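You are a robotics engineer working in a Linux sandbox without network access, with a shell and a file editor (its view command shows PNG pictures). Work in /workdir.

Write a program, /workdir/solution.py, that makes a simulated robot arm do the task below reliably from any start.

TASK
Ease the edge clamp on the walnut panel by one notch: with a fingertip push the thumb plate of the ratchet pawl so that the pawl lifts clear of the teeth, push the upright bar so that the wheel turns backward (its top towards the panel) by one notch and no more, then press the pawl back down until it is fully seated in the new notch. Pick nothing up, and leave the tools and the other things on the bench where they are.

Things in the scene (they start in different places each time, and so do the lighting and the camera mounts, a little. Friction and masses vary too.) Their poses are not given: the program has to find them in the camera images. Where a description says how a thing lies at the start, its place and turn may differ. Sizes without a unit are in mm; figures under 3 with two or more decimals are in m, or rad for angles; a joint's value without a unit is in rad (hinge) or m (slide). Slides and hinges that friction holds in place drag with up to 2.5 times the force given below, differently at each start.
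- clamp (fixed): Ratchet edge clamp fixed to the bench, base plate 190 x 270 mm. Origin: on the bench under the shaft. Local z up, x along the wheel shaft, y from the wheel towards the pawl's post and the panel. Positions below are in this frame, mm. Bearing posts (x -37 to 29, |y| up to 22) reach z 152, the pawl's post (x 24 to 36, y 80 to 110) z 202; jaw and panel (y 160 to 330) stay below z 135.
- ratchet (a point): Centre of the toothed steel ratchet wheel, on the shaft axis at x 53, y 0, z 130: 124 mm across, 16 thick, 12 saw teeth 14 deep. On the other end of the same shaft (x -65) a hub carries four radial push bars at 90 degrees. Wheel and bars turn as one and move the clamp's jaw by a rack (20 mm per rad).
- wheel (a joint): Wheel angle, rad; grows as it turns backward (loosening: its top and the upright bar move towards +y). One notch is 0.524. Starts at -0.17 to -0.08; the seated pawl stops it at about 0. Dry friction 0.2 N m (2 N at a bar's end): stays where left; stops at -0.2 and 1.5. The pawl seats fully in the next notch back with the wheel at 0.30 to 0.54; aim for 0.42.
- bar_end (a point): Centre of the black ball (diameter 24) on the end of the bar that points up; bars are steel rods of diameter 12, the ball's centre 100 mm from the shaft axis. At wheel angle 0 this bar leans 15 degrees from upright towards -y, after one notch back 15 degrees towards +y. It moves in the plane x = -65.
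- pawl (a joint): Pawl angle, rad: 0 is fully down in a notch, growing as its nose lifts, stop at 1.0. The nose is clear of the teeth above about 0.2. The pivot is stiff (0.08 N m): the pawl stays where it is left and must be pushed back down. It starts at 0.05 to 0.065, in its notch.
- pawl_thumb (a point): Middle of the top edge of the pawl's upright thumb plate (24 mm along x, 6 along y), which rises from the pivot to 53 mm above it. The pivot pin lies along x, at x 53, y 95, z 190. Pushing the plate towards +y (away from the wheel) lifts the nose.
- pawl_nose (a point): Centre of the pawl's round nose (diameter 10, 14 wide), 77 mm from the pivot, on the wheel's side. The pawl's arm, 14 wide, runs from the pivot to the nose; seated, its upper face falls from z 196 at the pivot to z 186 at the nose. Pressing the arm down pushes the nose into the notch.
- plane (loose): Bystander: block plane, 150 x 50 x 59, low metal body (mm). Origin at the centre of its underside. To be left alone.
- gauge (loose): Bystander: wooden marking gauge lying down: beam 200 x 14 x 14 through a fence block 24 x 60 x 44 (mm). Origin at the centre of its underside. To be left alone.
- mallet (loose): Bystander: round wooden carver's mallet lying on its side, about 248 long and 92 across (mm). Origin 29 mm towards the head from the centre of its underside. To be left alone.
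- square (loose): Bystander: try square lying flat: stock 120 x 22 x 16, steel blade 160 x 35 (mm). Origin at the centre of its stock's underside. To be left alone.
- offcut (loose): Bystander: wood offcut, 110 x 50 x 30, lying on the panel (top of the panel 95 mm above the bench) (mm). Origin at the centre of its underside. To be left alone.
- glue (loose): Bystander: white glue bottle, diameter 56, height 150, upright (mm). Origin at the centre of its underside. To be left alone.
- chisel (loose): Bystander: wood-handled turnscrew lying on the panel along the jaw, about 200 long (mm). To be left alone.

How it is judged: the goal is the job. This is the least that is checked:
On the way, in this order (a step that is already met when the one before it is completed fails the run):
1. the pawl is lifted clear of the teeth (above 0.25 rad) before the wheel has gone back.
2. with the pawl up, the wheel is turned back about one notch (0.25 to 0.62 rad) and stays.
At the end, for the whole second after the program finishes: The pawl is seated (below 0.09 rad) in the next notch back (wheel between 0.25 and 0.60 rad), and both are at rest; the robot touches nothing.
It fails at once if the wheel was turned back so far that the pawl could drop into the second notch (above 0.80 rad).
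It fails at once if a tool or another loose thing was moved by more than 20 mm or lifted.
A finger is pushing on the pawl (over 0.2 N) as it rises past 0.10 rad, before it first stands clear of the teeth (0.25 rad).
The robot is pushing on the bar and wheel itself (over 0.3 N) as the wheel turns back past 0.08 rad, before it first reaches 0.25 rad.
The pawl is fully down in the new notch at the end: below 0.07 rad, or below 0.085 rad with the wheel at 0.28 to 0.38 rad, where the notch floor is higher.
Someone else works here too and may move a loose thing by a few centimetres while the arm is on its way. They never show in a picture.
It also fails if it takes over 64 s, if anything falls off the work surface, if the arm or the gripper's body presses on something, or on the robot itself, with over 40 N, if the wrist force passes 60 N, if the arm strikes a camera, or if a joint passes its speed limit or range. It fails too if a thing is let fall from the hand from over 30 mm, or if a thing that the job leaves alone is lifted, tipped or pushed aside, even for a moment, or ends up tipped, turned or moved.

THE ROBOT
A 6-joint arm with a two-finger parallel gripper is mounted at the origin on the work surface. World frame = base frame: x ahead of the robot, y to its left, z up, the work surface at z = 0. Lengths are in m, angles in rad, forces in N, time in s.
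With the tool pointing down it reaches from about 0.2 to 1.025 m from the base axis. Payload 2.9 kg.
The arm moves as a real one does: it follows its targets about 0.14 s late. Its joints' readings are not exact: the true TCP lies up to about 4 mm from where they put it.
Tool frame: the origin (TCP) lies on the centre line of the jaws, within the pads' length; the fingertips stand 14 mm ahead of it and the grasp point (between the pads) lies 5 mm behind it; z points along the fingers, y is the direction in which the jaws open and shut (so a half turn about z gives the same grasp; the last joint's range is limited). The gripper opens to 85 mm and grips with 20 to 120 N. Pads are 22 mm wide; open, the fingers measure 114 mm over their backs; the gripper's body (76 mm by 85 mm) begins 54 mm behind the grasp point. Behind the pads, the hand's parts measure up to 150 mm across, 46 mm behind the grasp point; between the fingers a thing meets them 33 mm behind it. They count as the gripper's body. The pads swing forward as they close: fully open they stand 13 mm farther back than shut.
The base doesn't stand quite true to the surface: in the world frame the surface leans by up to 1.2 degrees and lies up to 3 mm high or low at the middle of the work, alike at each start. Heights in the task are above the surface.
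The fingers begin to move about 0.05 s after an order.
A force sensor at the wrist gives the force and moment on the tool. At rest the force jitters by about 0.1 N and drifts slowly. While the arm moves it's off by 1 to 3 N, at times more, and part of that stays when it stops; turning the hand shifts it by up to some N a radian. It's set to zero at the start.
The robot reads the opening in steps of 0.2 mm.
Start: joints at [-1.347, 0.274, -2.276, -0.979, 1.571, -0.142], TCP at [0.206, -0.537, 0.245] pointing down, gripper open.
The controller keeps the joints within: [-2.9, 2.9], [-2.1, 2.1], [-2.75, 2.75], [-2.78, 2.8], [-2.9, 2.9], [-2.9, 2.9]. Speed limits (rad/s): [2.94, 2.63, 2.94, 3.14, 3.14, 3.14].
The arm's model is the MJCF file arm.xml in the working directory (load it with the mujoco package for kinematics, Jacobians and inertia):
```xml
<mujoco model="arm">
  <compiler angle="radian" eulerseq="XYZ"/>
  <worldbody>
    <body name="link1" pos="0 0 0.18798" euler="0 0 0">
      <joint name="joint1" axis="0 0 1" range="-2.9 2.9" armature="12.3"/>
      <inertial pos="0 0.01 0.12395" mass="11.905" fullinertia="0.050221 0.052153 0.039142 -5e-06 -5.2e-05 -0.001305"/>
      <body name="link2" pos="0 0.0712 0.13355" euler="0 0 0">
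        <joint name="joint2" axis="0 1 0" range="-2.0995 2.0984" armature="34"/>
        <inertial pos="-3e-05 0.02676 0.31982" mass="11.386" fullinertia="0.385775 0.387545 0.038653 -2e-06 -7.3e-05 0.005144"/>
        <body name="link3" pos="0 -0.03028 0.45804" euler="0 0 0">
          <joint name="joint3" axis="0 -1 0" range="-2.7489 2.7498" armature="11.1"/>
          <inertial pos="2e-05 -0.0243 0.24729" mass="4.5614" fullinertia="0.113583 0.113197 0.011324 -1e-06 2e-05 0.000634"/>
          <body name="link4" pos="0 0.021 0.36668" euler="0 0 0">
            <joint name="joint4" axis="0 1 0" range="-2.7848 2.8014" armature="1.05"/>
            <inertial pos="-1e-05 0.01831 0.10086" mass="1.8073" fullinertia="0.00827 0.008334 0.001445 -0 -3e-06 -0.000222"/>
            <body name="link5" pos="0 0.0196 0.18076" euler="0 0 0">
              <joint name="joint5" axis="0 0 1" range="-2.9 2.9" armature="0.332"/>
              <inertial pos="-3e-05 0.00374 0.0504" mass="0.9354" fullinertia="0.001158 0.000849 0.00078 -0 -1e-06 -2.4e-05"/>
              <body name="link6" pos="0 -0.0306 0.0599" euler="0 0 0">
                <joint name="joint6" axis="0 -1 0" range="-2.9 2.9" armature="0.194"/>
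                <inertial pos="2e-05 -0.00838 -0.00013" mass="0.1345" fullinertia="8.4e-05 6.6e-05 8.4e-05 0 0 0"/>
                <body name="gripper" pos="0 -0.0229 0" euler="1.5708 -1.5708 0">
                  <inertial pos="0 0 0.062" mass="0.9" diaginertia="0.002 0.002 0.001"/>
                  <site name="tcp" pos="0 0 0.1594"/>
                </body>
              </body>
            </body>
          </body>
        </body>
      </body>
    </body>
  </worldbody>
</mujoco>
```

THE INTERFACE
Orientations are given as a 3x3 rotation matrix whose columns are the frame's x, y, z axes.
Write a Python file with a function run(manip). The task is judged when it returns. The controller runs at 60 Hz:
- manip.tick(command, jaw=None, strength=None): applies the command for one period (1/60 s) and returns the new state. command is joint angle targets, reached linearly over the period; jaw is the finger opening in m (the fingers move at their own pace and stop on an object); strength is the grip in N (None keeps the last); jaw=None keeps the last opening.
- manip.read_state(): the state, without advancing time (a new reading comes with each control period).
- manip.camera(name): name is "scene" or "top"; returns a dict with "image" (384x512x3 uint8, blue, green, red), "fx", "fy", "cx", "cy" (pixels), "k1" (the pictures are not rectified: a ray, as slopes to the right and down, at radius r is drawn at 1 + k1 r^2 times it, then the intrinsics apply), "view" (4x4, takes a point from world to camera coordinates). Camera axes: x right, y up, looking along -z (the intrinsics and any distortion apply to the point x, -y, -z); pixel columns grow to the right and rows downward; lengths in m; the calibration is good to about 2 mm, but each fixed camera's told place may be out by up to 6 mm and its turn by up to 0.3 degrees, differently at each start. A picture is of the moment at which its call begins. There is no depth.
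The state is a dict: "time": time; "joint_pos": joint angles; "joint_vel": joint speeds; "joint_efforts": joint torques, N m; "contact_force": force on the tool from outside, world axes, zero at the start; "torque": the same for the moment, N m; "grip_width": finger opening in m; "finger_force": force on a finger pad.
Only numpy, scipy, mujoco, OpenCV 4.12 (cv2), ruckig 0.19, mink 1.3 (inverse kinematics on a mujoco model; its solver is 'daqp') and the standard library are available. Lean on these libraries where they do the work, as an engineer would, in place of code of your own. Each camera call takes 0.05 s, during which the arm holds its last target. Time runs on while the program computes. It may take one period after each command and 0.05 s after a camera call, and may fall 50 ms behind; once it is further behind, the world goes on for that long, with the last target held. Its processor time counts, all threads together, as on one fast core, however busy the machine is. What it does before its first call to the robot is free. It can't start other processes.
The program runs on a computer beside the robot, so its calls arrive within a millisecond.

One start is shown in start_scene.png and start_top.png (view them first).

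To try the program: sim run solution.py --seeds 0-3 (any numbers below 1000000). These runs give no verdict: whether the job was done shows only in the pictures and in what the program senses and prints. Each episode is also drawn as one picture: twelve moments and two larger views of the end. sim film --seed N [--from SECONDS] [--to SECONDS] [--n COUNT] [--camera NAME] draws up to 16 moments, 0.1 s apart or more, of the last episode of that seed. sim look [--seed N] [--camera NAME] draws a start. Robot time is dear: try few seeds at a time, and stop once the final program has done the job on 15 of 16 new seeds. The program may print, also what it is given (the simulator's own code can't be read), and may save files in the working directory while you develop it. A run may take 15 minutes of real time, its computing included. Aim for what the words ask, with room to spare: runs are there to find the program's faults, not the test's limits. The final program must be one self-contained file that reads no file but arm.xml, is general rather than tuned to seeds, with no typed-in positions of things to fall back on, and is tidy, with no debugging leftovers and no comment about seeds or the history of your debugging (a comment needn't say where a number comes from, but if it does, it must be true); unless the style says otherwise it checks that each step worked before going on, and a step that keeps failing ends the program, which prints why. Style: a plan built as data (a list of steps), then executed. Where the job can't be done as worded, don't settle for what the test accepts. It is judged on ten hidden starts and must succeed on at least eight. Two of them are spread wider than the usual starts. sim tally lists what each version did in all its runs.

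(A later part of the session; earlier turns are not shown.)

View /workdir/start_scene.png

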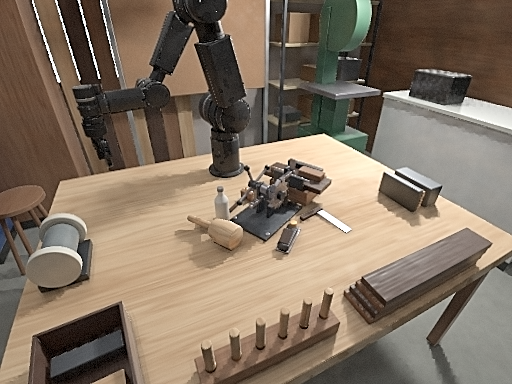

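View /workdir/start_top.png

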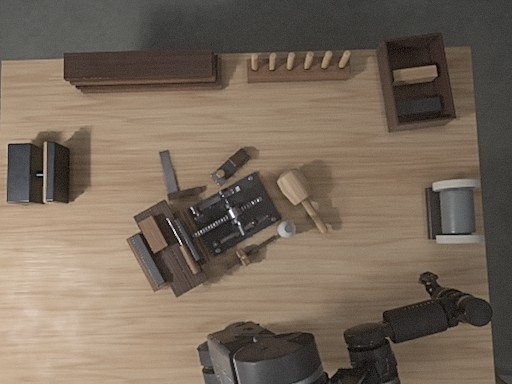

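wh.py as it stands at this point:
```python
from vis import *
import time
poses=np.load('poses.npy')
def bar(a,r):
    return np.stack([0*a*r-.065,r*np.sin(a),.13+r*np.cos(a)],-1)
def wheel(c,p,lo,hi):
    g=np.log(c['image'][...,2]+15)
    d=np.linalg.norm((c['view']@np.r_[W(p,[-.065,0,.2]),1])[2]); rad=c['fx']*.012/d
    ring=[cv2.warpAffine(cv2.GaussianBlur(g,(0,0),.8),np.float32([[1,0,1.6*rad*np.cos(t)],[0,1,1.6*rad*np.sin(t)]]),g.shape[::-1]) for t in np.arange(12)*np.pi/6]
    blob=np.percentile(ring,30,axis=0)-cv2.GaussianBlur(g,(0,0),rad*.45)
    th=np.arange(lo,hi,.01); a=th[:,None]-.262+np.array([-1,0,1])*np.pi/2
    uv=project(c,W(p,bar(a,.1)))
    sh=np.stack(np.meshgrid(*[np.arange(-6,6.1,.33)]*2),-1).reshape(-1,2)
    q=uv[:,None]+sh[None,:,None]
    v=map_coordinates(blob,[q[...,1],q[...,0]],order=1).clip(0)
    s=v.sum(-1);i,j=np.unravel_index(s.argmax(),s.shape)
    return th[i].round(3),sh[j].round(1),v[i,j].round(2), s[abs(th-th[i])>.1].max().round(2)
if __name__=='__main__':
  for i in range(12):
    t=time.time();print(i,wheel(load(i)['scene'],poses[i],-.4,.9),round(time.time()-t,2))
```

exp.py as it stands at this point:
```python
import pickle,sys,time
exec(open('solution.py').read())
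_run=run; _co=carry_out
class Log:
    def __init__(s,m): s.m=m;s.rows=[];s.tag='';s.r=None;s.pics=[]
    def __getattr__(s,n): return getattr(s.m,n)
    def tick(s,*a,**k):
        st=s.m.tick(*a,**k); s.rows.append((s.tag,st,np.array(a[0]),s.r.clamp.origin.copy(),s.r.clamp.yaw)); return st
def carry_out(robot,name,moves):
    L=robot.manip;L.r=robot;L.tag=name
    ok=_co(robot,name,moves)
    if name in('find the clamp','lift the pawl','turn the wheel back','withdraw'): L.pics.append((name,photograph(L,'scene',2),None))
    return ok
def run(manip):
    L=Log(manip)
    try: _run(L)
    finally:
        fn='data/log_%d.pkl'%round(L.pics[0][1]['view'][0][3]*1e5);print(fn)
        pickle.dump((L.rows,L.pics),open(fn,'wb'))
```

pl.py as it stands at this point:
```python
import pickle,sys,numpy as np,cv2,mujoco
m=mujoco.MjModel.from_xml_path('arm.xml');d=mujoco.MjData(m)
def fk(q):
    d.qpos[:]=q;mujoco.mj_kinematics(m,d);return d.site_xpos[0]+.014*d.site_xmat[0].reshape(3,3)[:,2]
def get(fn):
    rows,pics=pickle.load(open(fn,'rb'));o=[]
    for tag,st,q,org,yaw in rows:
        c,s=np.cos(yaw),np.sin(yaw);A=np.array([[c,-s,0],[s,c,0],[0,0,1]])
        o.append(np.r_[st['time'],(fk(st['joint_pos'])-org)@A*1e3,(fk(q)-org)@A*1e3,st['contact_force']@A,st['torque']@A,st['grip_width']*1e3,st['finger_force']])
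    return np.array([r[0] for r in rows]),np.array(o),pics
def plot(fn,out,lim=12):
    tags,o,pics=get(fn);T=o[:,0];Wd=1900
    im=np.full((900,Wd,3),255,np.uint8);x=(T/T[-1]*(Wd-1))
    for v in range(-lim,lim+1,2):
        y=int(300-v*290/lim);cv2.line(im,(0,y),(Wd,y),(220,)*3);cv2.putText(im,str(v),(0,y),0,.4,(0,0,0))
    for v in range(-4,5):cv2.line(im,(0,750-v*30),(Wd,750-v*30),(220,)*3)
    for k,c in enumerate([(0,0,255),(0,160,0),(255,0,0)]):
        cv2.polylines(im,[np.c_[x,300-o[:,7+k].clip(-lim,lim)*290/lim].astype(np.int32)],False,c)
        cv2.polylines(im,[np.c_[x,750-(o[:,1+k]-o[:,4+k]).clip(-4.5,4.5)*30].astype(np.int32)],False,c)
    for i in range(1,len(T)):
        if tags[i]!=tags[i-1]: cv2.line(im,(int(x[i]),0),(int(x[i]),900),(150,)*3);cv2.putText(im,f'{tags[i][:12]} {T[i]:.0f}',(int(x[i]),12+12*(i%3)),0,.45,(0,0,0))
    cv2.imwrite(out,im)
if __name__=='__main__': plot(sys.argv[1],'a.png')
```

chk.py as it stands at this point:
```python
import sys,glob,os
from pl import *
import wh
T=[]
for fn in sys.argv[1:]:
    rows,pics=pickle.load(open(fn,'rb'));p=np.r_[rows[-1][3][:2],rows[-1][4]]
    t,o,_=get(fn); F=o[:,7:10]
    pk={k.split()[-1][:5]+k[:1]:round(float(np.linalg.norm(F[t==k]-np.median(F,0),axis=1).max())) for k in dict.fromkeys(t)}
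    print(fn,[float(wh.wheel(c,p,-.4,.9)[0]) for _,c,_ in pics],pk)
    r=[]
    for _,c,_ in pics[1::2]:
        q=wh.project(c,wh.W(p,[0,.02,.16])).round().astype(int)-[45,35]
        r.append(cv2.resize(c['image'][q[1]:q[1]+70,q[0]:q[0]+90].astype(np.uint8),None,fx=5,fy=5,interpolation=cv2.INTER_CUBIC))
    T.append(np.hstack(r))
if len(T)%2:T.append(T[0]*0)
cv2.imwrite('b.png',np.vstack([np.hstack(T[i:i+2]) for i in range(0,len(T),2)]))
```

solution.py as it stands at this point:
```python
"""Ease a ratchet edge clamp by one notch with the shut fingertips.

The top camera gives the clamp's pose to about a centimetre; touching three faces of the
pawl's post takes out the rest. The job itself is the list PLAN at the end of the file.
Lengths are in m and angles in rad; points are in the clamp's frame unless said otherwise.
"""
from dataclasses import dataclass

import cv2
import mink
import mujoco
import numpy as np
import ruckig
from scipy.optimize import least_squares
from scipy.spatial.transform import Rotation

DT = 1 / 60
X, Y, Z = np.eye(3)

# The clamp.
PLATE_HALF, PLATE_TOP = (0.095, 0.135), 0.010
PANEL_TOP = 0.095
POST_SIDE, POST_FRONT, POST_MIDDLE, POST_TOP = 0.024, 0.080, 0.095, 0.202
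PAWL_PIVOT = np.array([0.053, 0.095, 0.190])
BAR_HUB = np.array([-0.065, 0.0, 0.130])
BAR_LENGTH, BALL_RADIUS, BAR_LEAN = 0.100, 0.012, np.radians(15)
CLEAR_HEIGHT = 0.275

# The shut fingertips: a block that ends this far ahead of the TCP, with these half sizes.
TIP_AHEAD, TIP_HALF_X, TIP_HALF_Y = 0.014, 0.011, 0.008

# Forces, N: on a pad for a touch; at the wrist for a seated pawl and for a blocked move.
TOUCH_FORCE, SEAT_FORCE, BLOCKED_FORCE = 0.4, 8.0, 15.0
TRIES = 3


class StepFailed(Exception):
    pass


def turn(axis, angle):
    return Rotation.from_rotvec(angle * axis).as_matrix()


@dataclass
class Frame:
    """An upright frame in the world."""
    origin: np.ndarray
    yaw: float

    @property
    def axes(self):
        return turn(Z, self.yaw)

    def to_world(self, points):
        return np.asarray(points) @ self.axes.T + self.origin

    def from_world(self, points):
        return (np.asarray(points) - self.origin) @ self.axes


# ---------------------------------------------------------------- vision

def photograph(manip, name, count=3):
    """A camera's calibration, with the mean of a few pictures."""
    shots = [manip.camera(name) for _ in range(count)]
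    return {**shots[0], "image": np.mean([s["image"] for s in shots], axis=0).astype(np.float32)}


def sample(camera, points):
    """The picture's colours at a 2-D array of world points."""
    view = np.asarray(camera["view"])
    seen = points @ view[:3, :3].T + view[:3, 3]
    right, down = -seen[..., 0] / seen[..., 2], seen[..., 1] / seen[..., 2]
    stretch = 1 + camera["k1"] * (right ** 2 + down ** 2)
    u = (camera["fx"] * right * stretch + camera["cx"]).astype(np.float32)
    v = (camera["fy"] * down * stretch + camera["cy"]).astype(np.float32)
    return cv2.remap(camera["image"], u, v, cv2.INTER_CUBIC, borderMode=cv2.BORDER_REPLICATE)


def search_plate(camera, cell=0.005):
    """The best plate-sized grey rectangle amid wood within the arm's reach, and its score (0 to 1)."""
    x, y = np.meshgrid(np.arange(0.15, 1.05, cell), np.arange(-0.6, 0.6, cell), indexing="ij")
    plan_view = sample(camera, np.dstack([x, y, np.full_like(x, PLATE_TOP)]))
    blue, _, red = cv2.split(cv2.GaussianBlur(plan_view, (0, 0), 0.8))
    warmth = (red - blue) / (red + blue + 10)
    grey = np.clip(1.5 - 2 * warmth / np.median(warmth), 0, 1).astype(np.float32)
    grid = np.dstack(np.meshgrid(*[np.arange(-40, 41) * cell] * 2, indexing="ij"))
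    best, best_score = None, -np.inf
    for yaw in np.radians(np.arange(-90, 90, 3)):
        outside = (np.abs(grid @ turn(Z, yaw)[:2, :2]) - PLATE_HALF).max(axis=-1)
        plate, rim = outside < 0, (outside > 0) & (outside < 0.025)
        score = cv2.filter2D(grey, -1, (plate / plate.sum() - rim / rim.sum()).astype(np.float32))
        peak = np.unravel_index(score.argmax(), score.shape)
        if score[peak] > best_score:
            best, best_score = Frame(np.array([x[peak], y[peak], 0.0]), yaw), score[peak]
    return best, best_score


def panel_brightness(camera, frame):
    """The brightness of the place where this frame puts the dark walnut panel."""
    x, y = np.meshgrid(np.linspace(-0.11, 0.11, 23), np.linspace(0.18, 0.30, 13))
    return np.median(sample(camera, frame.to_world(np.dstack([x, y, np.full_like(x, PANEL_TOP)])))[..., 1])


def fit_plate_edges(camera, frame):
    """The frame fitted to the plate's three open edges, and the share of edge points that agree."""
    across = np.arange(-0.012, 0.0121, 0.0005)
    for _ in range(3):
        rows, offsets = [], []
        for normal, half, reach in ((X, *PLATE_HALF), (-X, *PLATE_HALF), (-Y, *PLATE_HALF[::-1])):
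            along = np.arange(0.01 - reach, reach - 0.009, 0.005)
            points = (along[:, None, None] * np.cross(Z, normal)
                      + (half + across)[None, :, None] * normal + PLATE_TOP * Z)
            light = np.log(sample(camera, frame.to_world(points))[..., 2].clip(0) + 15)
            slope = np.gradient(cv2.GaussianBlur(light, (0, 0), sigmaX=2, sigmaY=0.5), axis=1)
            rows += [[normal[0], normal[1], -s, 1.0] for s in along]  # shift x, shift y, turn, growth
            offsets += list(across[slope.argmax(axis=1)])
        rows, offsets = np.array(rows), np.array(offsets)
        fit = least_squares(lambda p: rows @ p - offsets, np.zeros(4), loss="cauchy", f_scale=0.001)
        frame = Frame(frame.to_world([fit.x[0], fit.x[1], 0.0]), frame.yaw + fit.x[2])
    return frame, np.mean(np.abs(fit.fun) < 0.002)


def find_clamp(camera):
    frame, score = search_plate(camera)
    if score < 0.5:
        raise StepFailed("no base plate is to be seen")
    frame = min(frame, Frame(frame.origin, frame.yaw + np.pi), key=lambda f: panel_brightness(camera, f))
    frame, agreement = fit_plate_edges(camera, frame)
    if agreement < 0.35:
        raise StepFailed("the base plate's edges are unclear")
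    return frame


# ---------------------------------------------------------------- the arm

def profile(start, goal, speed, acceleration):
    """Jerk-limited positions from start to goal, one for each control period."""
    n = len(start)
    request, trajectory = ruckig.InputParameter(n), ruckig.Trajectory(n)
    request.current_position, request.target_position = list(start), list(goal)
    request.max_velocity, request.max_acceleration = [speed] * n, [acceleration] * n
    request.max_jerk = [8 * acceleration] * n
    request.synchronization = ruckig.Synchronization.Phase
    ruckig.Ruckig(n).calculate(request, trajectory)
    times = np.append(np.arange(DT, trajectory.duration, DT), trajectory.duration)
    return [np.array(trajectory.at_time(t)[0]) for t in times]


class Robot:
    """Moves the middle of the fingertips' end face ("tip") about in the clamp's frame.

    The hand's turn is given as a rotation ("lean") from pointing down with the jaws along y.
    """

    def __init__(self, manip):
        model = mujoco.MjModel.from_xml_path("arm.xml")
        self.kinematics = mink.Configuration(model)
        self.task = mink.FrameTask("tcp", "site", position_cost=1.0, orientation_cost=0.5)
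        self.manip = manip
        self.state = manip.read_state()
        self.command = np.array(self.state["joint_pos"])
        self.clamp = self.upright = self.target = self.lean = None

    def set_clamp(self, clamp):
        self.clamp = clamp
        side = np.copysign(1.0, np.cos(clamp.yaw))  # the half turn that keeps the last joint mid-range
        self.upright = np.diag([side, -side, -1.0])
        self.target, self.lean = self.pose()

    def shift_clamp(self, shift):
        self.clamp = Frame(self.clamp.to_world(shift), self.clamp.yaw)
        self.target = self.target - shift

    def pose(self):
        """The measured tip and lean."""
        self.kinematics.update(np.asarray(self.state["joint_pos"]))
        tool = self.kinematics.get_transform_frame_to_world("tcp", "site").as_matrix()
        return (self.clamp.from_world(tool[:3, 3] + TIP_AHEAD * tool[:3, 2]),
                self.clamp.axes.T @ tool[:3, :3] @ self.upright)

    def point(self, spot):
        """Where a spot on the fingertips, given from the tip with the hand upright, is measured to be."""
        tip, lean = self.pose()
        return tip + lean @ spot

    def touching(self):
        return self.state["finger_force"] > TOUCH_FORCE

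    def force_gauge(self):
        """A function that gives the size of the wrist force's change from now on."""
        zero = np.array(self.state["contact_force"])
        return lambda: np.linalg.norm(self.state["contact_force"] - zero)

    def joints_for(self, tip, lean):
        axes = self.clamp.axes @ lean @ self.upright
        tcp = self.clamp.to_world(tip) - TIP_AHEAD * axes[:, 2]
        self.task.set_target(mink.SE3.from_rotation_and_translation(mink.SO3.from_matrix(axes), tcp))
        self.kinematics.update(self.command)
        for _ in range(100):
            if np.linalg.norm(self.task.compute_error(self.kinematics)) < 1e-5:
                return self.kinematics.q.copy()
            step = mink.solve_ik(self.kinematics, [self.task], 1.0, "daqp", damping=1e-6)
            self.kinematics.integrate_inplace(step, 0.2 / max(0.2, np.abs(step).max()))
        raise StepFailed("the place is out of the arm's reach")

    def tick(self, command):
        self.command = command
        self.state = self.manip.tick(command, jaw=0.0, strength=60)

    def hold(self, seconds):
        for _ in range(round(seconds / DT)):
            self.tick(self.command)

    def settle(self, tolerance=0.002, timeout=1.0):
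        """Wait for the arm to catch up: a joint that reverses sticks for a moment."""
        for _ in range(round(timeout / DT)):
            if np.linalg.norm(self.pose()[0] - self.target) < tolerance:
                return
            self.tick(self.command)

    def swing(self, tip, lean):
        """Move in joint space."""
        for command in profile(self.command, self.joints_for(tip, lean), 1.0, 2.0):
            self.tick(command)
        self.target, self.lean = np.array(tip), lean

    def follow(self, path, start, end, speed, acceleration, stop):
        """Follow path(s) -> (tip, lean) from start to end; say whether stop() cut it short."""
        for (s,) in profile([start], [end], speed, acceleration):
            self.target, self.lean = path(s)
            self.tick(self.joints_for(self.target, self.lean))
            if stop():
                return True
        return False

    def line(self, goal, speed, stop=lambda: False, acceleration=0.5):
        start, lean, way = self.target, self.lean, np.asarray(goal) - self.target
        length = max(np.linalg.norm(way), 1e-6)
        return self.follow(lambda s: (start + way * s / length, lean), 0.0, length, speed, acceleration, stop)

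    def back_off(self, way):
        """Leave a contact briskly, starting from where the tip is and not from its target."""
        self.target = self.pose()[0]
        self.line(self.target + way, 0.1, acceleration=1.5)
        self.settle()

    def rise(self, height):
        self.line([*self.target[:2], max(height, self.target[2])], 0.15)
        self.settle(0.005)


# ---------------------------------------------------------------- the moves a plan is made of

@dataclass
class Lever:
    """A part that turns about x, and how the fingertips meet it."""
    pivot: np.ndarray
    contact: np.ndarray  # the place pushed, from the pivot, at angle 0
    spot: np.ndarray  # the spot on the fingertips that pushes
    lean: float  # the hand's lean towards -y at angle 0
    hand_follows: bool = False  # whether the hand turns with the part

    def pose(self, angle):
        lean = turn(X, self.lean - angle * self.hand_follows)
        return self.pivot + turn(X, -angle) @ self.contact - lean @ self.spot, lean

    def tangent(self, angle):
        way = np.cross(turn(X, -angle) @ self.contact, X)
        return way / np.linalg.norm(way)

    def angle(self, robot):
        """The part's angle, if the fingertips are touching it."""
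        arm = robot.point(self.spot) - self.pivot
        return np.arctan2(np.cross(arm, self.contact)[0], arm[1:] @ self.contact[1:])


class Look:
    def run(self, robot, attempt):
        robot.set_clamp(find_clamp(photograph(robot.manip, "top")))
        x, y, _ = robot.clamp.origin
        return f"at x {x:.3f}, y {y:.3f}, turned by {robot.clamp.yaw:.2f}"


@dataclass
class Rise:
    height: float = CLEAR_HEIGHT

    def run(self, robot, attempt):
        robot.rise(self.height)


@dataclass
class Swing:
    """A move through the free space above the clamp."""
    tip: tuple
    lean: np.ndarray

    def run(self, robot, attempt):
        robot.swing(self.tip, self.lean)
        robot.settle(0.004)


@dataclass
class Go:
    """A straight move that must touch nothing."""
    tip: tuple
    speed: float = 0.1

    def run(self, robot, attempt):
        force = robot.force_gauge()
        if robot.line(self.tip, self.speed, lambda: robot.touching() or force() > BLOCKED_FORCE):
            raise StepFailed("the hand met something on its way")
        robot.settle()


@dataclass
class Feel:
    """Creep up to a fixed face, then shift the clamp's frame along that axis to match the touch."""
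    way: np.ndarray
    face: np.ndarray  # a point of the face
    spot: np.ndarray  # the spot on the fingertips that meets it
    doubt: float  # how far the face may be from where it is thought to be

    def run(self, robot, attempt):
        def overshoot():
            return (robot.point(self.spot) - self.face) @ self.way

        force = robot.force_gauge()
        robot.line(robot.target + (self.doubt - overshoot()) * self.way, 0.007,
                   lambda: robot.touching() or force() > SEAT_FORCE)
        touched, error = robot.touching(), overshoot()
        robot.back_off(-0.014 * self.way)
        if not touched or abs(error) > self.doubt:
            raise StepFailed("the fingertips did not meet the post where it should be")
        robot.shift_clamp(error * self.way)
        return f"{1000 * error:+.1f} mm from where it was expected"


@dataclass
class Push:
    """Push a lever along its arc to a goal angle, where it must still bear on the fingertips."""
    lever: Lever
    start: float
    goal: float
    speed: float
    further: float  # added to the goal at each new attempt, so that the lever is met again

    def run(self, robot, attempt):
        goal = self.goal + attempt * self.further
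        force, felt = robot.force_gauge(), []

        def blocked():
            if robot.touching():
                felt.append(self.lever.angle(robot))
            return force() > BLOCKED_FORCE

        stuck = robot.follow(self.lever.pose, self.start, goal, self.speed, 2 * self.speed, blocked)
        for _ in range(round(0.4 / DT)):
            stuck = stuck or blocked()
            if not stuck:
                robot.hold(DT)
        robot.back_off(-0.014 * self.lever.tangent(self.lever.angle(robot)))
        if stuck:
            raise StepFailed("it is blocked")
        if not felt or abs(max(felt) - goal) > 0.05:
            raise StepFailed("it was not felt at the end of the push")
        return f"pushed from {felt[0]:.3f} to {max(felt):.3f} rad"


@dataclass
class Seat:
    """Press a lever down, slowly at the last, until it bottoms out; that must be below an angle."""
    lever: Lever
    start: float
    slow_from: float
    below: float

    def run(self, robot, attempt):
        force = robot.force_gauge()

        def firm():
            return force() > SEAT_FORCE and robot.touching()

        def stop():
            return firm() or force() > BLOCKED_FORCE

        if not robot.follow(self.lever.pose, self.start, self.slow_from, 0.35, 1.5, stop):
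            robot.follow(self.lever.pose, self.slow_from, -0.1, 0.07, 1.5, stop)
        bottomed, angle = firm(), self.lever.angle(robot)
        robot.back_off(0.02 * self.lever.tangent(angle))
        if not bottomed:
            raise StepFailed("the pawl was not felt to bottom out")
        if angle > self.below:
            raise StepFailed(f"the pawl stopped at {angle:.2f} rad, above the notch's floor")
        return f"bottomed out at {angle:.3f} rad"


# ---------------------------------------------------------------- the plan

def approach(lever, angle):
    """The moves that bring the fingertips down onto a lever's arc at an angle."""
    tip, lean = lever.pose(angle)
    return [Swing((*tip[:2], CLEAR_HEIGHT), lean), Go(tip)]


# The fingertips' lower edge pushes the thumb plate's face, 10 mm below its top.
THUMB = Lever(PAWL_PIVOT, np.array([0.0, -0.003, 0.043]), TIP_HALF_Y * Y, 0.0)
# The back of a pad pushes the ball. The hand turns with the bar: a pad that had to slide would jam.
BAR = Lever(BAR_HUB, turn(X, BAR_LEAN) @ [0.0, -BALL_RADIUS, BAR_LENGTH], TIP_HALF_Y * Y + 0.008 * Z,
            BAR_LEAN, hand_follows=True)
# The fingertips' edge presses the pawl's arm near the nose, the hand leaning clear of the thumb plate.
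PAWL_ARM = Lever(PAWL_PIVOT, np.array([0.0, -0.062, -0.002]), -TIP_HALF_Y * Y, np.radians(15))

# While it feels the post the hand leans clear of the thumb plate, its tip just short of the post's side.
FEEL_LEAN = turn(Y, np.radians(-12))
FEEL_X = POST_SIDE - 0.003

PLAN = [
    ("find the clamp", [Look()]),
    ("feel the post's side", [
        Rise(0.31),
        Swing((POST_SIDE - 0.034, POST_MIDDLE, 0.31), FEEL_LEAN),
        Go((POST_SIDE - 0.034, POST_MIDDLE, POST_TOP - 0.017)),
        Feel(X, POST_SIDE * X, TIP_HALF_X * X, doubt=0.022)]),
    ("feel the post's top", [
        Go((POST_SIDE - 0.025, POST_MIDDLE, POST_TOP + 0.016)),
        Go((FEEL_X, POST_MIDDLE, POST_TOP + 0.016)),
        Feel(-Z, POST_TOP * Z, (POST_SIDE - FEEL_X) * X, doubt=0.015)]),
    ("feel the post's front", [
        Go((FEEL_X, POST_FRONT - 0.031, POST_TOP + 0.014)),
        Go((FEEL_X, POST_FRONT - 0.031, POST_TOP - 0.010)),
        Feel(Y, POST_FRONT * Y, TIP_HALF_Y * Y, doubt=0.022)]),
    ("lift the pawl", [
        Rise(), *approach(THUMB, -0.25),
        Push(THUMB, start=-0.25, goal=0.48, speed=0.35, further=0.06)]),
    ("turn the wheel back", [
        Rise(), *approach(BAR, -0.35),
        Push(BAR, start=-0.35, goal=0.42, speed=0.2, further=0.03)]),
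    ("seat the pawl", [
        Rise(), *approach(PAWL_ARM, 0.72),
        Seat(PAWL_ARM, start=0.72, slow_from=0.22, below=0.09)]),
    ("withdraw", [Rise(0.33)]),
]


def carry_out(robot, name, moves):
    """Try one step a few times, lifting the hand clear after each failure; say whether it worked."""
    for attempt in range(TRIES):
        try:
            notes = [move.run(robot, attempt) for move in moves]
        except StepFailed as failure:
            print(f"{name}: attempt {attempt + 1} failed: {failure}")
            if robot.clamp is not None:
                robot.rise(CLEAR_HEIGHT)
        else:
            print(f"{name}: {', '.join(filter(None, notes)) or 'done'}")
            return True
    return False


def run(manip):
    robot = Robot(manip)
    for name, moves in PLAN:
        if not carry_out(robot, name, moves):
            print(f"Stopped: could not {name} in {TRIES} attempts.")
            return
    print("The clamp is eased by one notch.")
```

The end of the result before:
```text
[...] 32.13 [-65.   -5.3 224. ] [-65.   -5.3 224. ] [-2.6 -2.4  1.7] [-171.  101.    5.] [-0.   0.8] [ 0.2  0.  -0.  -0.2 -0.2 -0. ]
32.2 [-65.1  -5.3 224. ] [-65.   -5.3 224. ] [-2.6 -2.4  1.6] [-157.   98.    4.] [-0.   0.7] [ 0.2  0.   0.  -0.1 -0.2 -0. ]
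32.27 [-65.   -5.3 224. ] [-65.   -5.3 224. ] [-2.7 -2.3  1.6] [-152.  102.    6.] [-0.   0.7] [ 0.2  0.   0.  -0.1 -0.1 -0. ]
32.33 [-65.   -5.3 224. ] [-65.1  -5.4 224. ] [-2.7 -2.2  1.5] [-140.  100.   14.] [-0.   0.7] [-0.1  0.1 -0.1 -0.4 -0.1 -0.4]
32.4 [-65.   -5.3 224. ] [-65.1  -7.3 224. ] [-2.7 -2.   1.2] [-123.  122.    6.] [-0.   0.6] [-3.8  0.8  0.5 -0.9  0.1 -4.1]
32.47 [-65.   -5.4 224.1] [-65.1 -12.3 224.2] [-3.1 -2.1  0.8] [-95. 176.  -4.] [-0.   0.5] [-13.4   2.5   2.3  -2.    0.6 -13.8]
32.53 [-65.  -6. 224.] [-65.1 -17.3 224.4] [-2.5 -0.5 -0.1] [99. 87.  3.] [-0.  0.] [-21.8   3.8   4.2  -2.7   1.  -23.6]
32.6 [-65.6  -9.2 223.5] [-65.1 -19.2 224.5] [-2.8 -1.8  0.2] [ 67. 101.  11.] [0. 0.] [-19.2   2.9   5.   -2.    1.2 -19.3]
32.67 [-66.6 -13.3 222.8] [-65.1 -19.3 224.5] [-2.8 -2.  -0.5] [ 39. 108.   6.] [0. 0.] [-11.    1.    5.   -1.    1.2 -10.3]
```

```bash
cd /workdir; cat >> wh.py <<'E'
def centroid(c,uv,rad):
    g=c['image'][...,2]
    for _ in range(6):
        p=cv2.getRectSubPix(g,(13,13),tuple(map(float,uv)));y,x=np.mgrid[-6:7,-6:7];r=np.hypot(x,y)
        bg=np.median(p[(r>rad+1)&(r<rad+2.5)]);fg=np.median(p[r<rad-1]);w=np.clip((bg-p)/(bg-fg+1e-3),0,1)**2*np.clip(rad+1-r,0,1)
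        uv=uv+[(w*x).sum()/w.sum(),(w*y).sum()/w.sum()]
    return uv
def delta(c0,c1,p,t0,t1):
    "turn of the upright ball between two pictures"
    f=lambda t:project(c0,W(p,bar(np.array(t-.262),.1)))
    rad=c0['fx']*.012/abs((c0['view']@np.r_[W(p,[-.065,0,.23]),1])[2])
    def find(c,uv):
        g=cv2.GaussianBlur(c['image'][...,2],(0,0),1.5);u,v=uv.round().astype(int);k=np.unravel_index(g[v-4:v+5,u-4:u+5].argmin(),(9,9))
        return centroid(c,np.array([u+k[1]-4.,v+k[0]-4.]),rad)
    a=find(c0,f(t0));b=find(c1,f(t1)+a-f(t0))
    r=least_squares(lambda t:np.r_[f(t[1])-f(t[0])-(b-a),(t[0]-t0)*100],[t0,t1])
    return r.x[1].round(3),r.fun[:2].round(2),(a-f(t0)).round(1)
E
python -c "
from wh import *
for fn,t0 in(('data/log_-16372.pkl',-.149),('data/log_-16810.pkl',-.146)):
  rows,pics=pickle.load(open(fn,'rb'));p=np.r_[rows[-1][3][:2],rows[-1][4]]
  print(delta(pics[0][1],pics[3][1],p,t0,.42))
rows,pics=pickle.load(open('data/log_-16372.pkl','rb'));p=np.r_[rows[-1][3][:2],rows[-1][4]]
T=[]
for k,th in((0,-.15),(2,.42),(3,.42),(3,.47)):
  c=pics[k][1];q=project(c,W(p,[-.065,0,.16])).round().astype(int)-[35,30]
  im=cv2.resize(c['image'][q[1]:q[1]+55,q[0]:q[0]+70].astype(np.uint8),None,fx=12,fy=12,interpolation=cv2.INTER_CUBIC)
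  sh=wheel(pics[0][1],p,-.3,0)[1]
  for u in project(c,W(p,bar(th-.262+np.array([-1,0,1])*np.pi/2,.1))): cv2.circle(im,tuple(map(int,(u+sh-q+.5)*12)),38,(0,0,255))
  T.append(im)
cv2.imwrite('a.png',np.vstack([np.hstack(T[:2]),np.hstack(T[2:])]))
"
```

View /workdir/a.png

```text
(np.float64(0.438), array([0.01, 0.17]), array([-0.2, -2.4]))
(np.float64(0.437), array([-0.02, -0.04]), array([-0.5, -0.1]))
```

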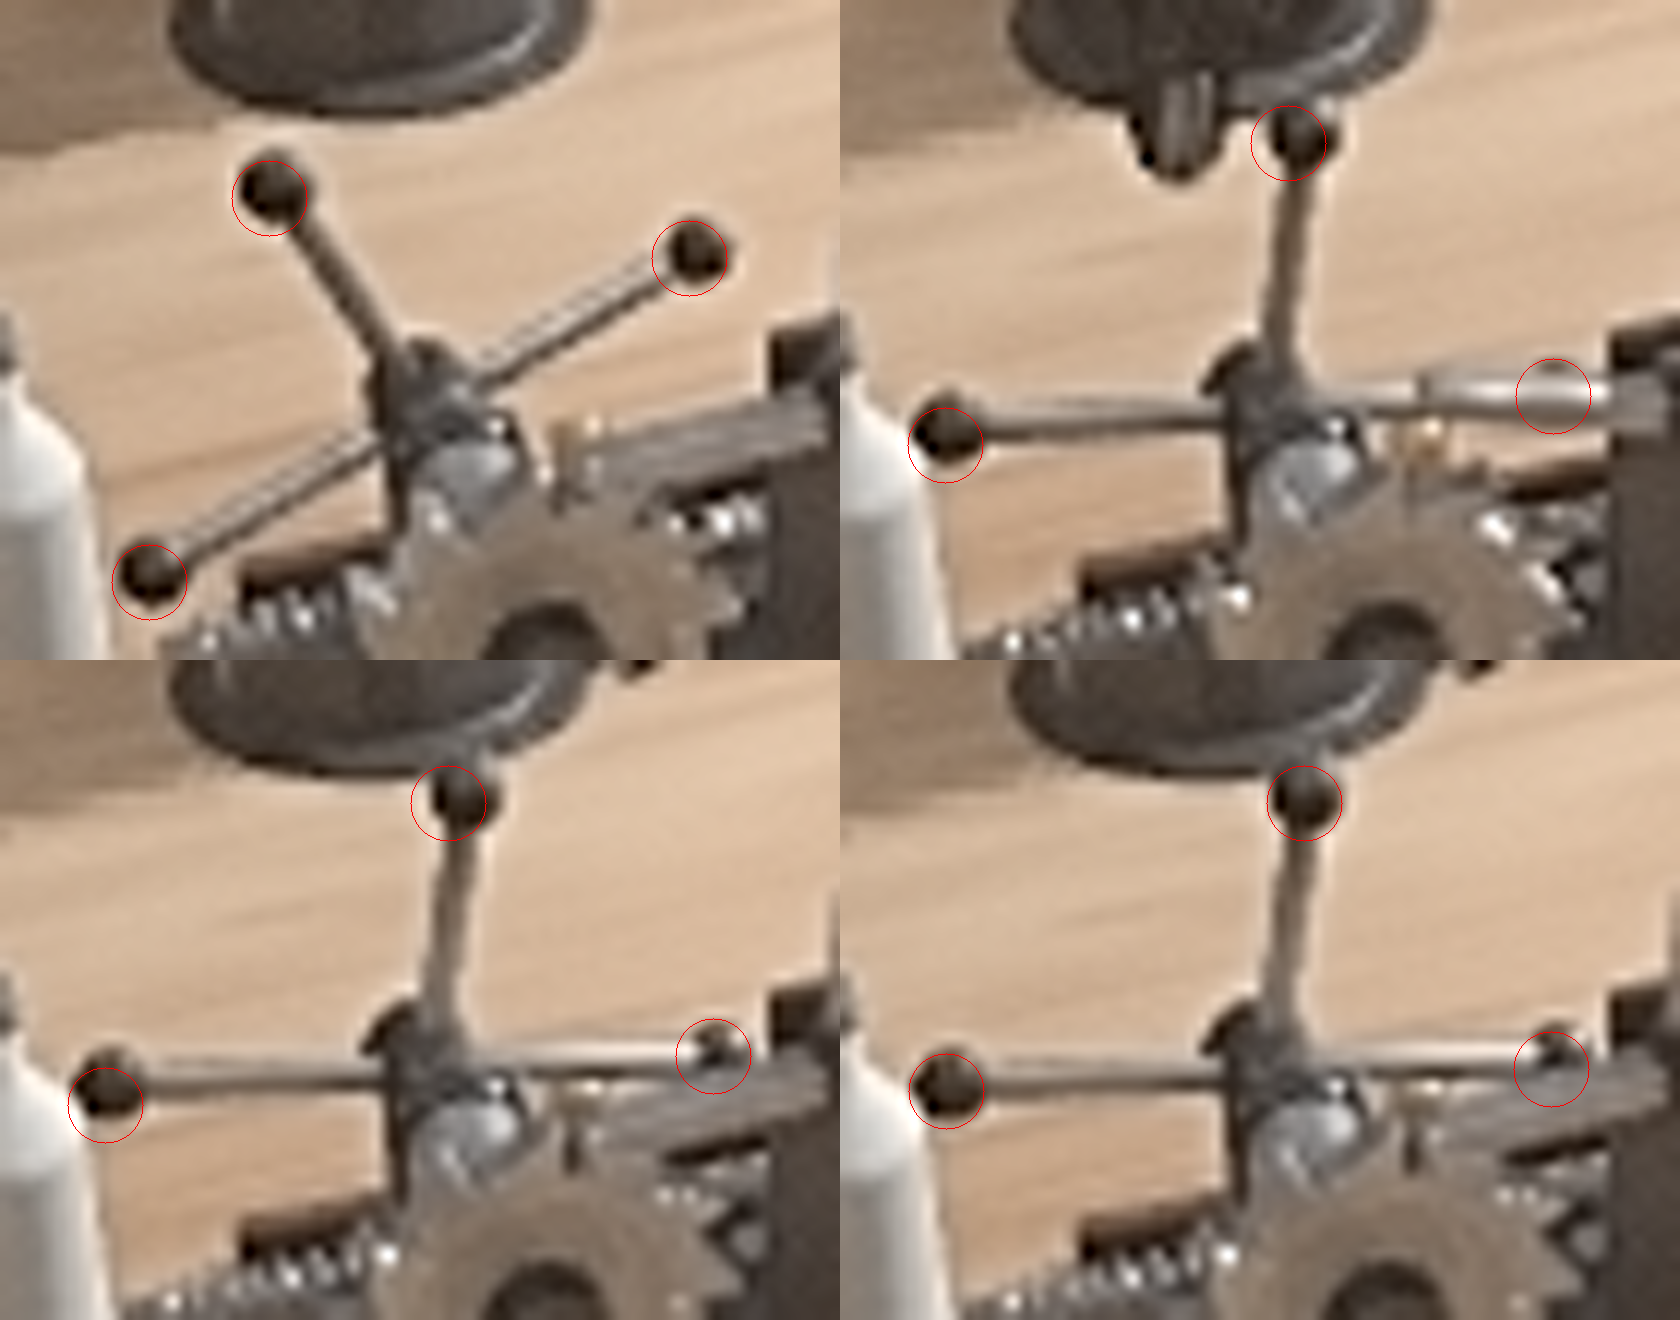

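```bash
cd /workdir; python - <<'E'
s=open('solution.py').read()
def rep(a,b):
    global s
    assert s.count(a)==1,a
    s=s.replace(a,b)
rep('''def panel_brightness(camera, frame):
    """The brightness of the place where this frame puts the dark walnut panel."""''','''def panel_yellowness(camera, frame):
    """How yellow the place is where this frame puts the panel: walnut is far less so than the bench."""''')
rep('''    return np.median(sample(camera, frame.to_world(np.dstack([x, y, np.full_like(x, PANEL_TOP)])))[..., 1])
''','''    blue, green, _ = cv2.split(sample(camera, frame.to_world(np.dstack([x, y, np.full_like(x, PANEL_TOP)]))))
    return np.median(green - blue)
''')
rep("panel_brightness(camera, f)","panel_yellowness(camera, f)")
rep('''    contact: np.ndarray  # the place pushed, from the pivot, at angle 0
    spot: np.ndarray  # the spot on the fingertips that pushes
    lean: float  # the hand's lean towards -y at angle 0
    hand_follows: bool = False  # whether the hand turns with the part

    def pose(self, angle):
        lean = turn(X, self.lean - angle * self.hand_follows)
        return self.pivot + turn(X, -angle) @ self.contact - lean @ self.spot, lean
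''','''    contact: np.ndarray  # a point of the part, from the pivot, at angle 0
    spot: np.ndarray  # where that point is from the tip while the part is pushed
    lean: np.ndarray

    def pose(self, angle):
        return self.pivot + turn(X, -angle) @ self.contact - self.lean @ self.spot, self.lean
''')
rep("TIP_HALF_Y * Y, 0.0)","TIP_HALF_Y * Y, np.eye(3))")
rep('''# The back of a pad pushes the ball. The hand turns with the bar: a pad that had to slide would jam.
BAR = Lever(BAR_HUB, turn(X, BAR_LEAN) @ [0.0, -BALL_RADIUS, BAR_LENGTH], TIP_HALF_Y * Y + 0.008 * Z,
            BAR_LEAN, hand_follows=True)''','''# The back of a pad pushes the ball, leaning with the bar so that the rubber does not jam on it.
BAR = Lever(BAR_HUB, turn(X, BAR_LEAN) @ (BAR_LENGTH * Z), (TIP_HALF_Y + BALL_RADIUS) * Y + 0.009 * Z,
            turn(X, np.radians(12)))''')
rep("-TIP_HALF_Y * Y, np.radians(15))","-TIP_HALF_Y * Y, turn(X, np.radians(15)))")
open('solution.py','w').write(s)
s=open('chk.py').read()
rep("print(fn,[float(wh.wheel(c,p,-.4,.9)[0]) for _,c,_ in pics],pk)","""k=(t=='turn the wheel back')&(o[:,14]>.4);tp=o[k][0];t0=np.arctan2(tp[2]+17.7,tp[3]+12.96-130)+.262
    print(fn,round(t0,3),wh.delta(pics[0][1],pics[3][1],p,t0,.42),'dz',(o[k,3]-o[k,6]).max().round(1),'pad',np.percentile(o[k,14],5).round(1),pk)""")
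open('chk.py','w').write(s)
E
rm data/log*; sim run exp.py --seeds 2,3,5,7; python chk.py $(ls -tr data/log*); python pl.py $(ls -tr data/log*|head -1)
```

View /workdir/b.png

View /workdir/a.png

```text
seed 2: ran (41.89 s, 0.09 s of it while the program computed)
  peaks (forces smoothed over 0.04 s; joint_speed as a share of its limit): {'wrist_N': 18.18, 'joint_speed': 0.34}
  printed:
    find the clamp: at x 0.557, y -0.046, turned by -0.34
    feel the post's side: -10.3 mm from where it was expected
    feel the post's top: +2.2 mm from where it was expected
    feel the post's front: -9.1 mm from where it was expected
    lift the pawl: pushed from 0.084 to 0.482 rad
    turn the wheel back: pushed from -0.106 to 0.420 rad
    seat the pawl: bottomed out at 0.039 rad
    withdraw: done
    The clamp is eased by one notch.
    data/log_-14787.pkl
seed 3: ran (44.89 s, 0.11 s of it while the program computed)
  peaks (forces smoothed over 0.04 s; joint_speed as a share of its limit): {'wrist_N': 20.27, 'joint_speed': 0.34}
  printed:
    find the clamp: at x 0.636, y -0.221, turned by 0.22
    feel the post's side: +0.3 mm from where it was expected
    feel the post's top: -0.2 mm from where it was expected
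    feel the post's front: +2.3 mm from where it was expected
    lift the pawl: pushed from 0.085 to 0.472 rad
    turn the wheel back: pushed from -0.110 to 0.420 rad
    seat the pawl: bottomed out at 0.025 rad
    withdraw: done
    The clamp is eased by one notch.
    data/log_-15382.pkl
seed 5: ran (44.55 s, 0.13 s of it while the program computed)
  peaks (forces smoothed over 0.04 s; joint_speed as a share of its limit): {'wrist_N': 19.37, 'joint_speed': 0.34}
  printed:
    find the clamp: at x 0.605, y -0.054, turned by 0.53
    feel the post's side: +3.2 mm from where it was expected
    feel the post's top: +1.9 mm from where it was expected
    feel the post's front: -6.5 mm from where it was expected
    lift the pawl: pushed from 0.073 to 0.476 rad
    turn the wheel back: pushed from -0.153 to 0.420 rad
    seat the pawl: bottomed out at 0.020 rad
    withdraw: done
    The clamp is eased by one notch.
    data/log_-16810.pkl
seed 7: ran (45.52 s, 0.12 s of it while the program computed)
  peaks (forces smoothed over 0.04 s; joint_speed as a share of its limit): {'wrist_N': 17.79, 'joint_speed': 0.34}
  printed:
    find the clamp: at x 0.527, y 0.124, turned by -0.01
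    feel the post's side: +1.2 mm from where it was expected
    feel the post's top: +4.6 mm from where it was expected
    feel the post's front: -2.1 mm from where it was expected
    lift the pawl: pushed from 0.060 to 0.482 rad
    turn the wheel back: pushed from -0.166 to 0.422 rad
    seat the pawl: bottomed out at 0.032 rad
    withdraw: done
    The clamp is eased by one notch.
    data/log_-16491.pkl
seed 2 drawn, picture: /workdir/pics/film_19_2.png
seed 3 drawn, picture: /workdir/pics/film_19_3.png
seed 5 drawn, picture: /workdir/pics/film_19_5.png
seed 7 drawn, picture: /workdir/pics/film_19_7.png
4 run
data/log_-16810.pkl -0.153 (np.float64(0.423), array([-0.03, -0.06]), array([-0.4, -0.2])) dz 0.3 pad 0.8 {'sidef': 12, 'topf': 19, 'frontf': 4, 'pawll': 3, 'backt': 6, 'pawls': 24, 'withdw': 2}
data/log_-14787.pkl -0.106 (np.float64(0.423), array([ 0.02, -0.21]), array([1.2, 0.2])) dz 2.3 pad 0.9 {'sidef': 14, 'topf': 18, 'frontf': 3, 'pawll': 6, 'backt': 5, 'pawls': 21, 'withdw': 2}
data/log_-15382.pkl -0.11 (np.float64(0.432), array([-0.09, -0.38]), array([ 0.2, -0.1])) dz 0.3 pad 0.8 {'sidef': 12, 'topf': 16, 'frontf': 5, 'pawll': 6, 'backt': 5, 'pawls': 25, 'withdw': 2}
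data/log_-16491.pkl -0.166 (np.float64(0.42), array([-0.02, -0.21]), array([ 1.2, -0.2])) dz 2.3 pad 0.9 {'sidef': 13, 'topf': 17, 'frontf': 6, 'pawll': 6, 'backt': 5, 'pawls': 20, 'withdw': 2}
```

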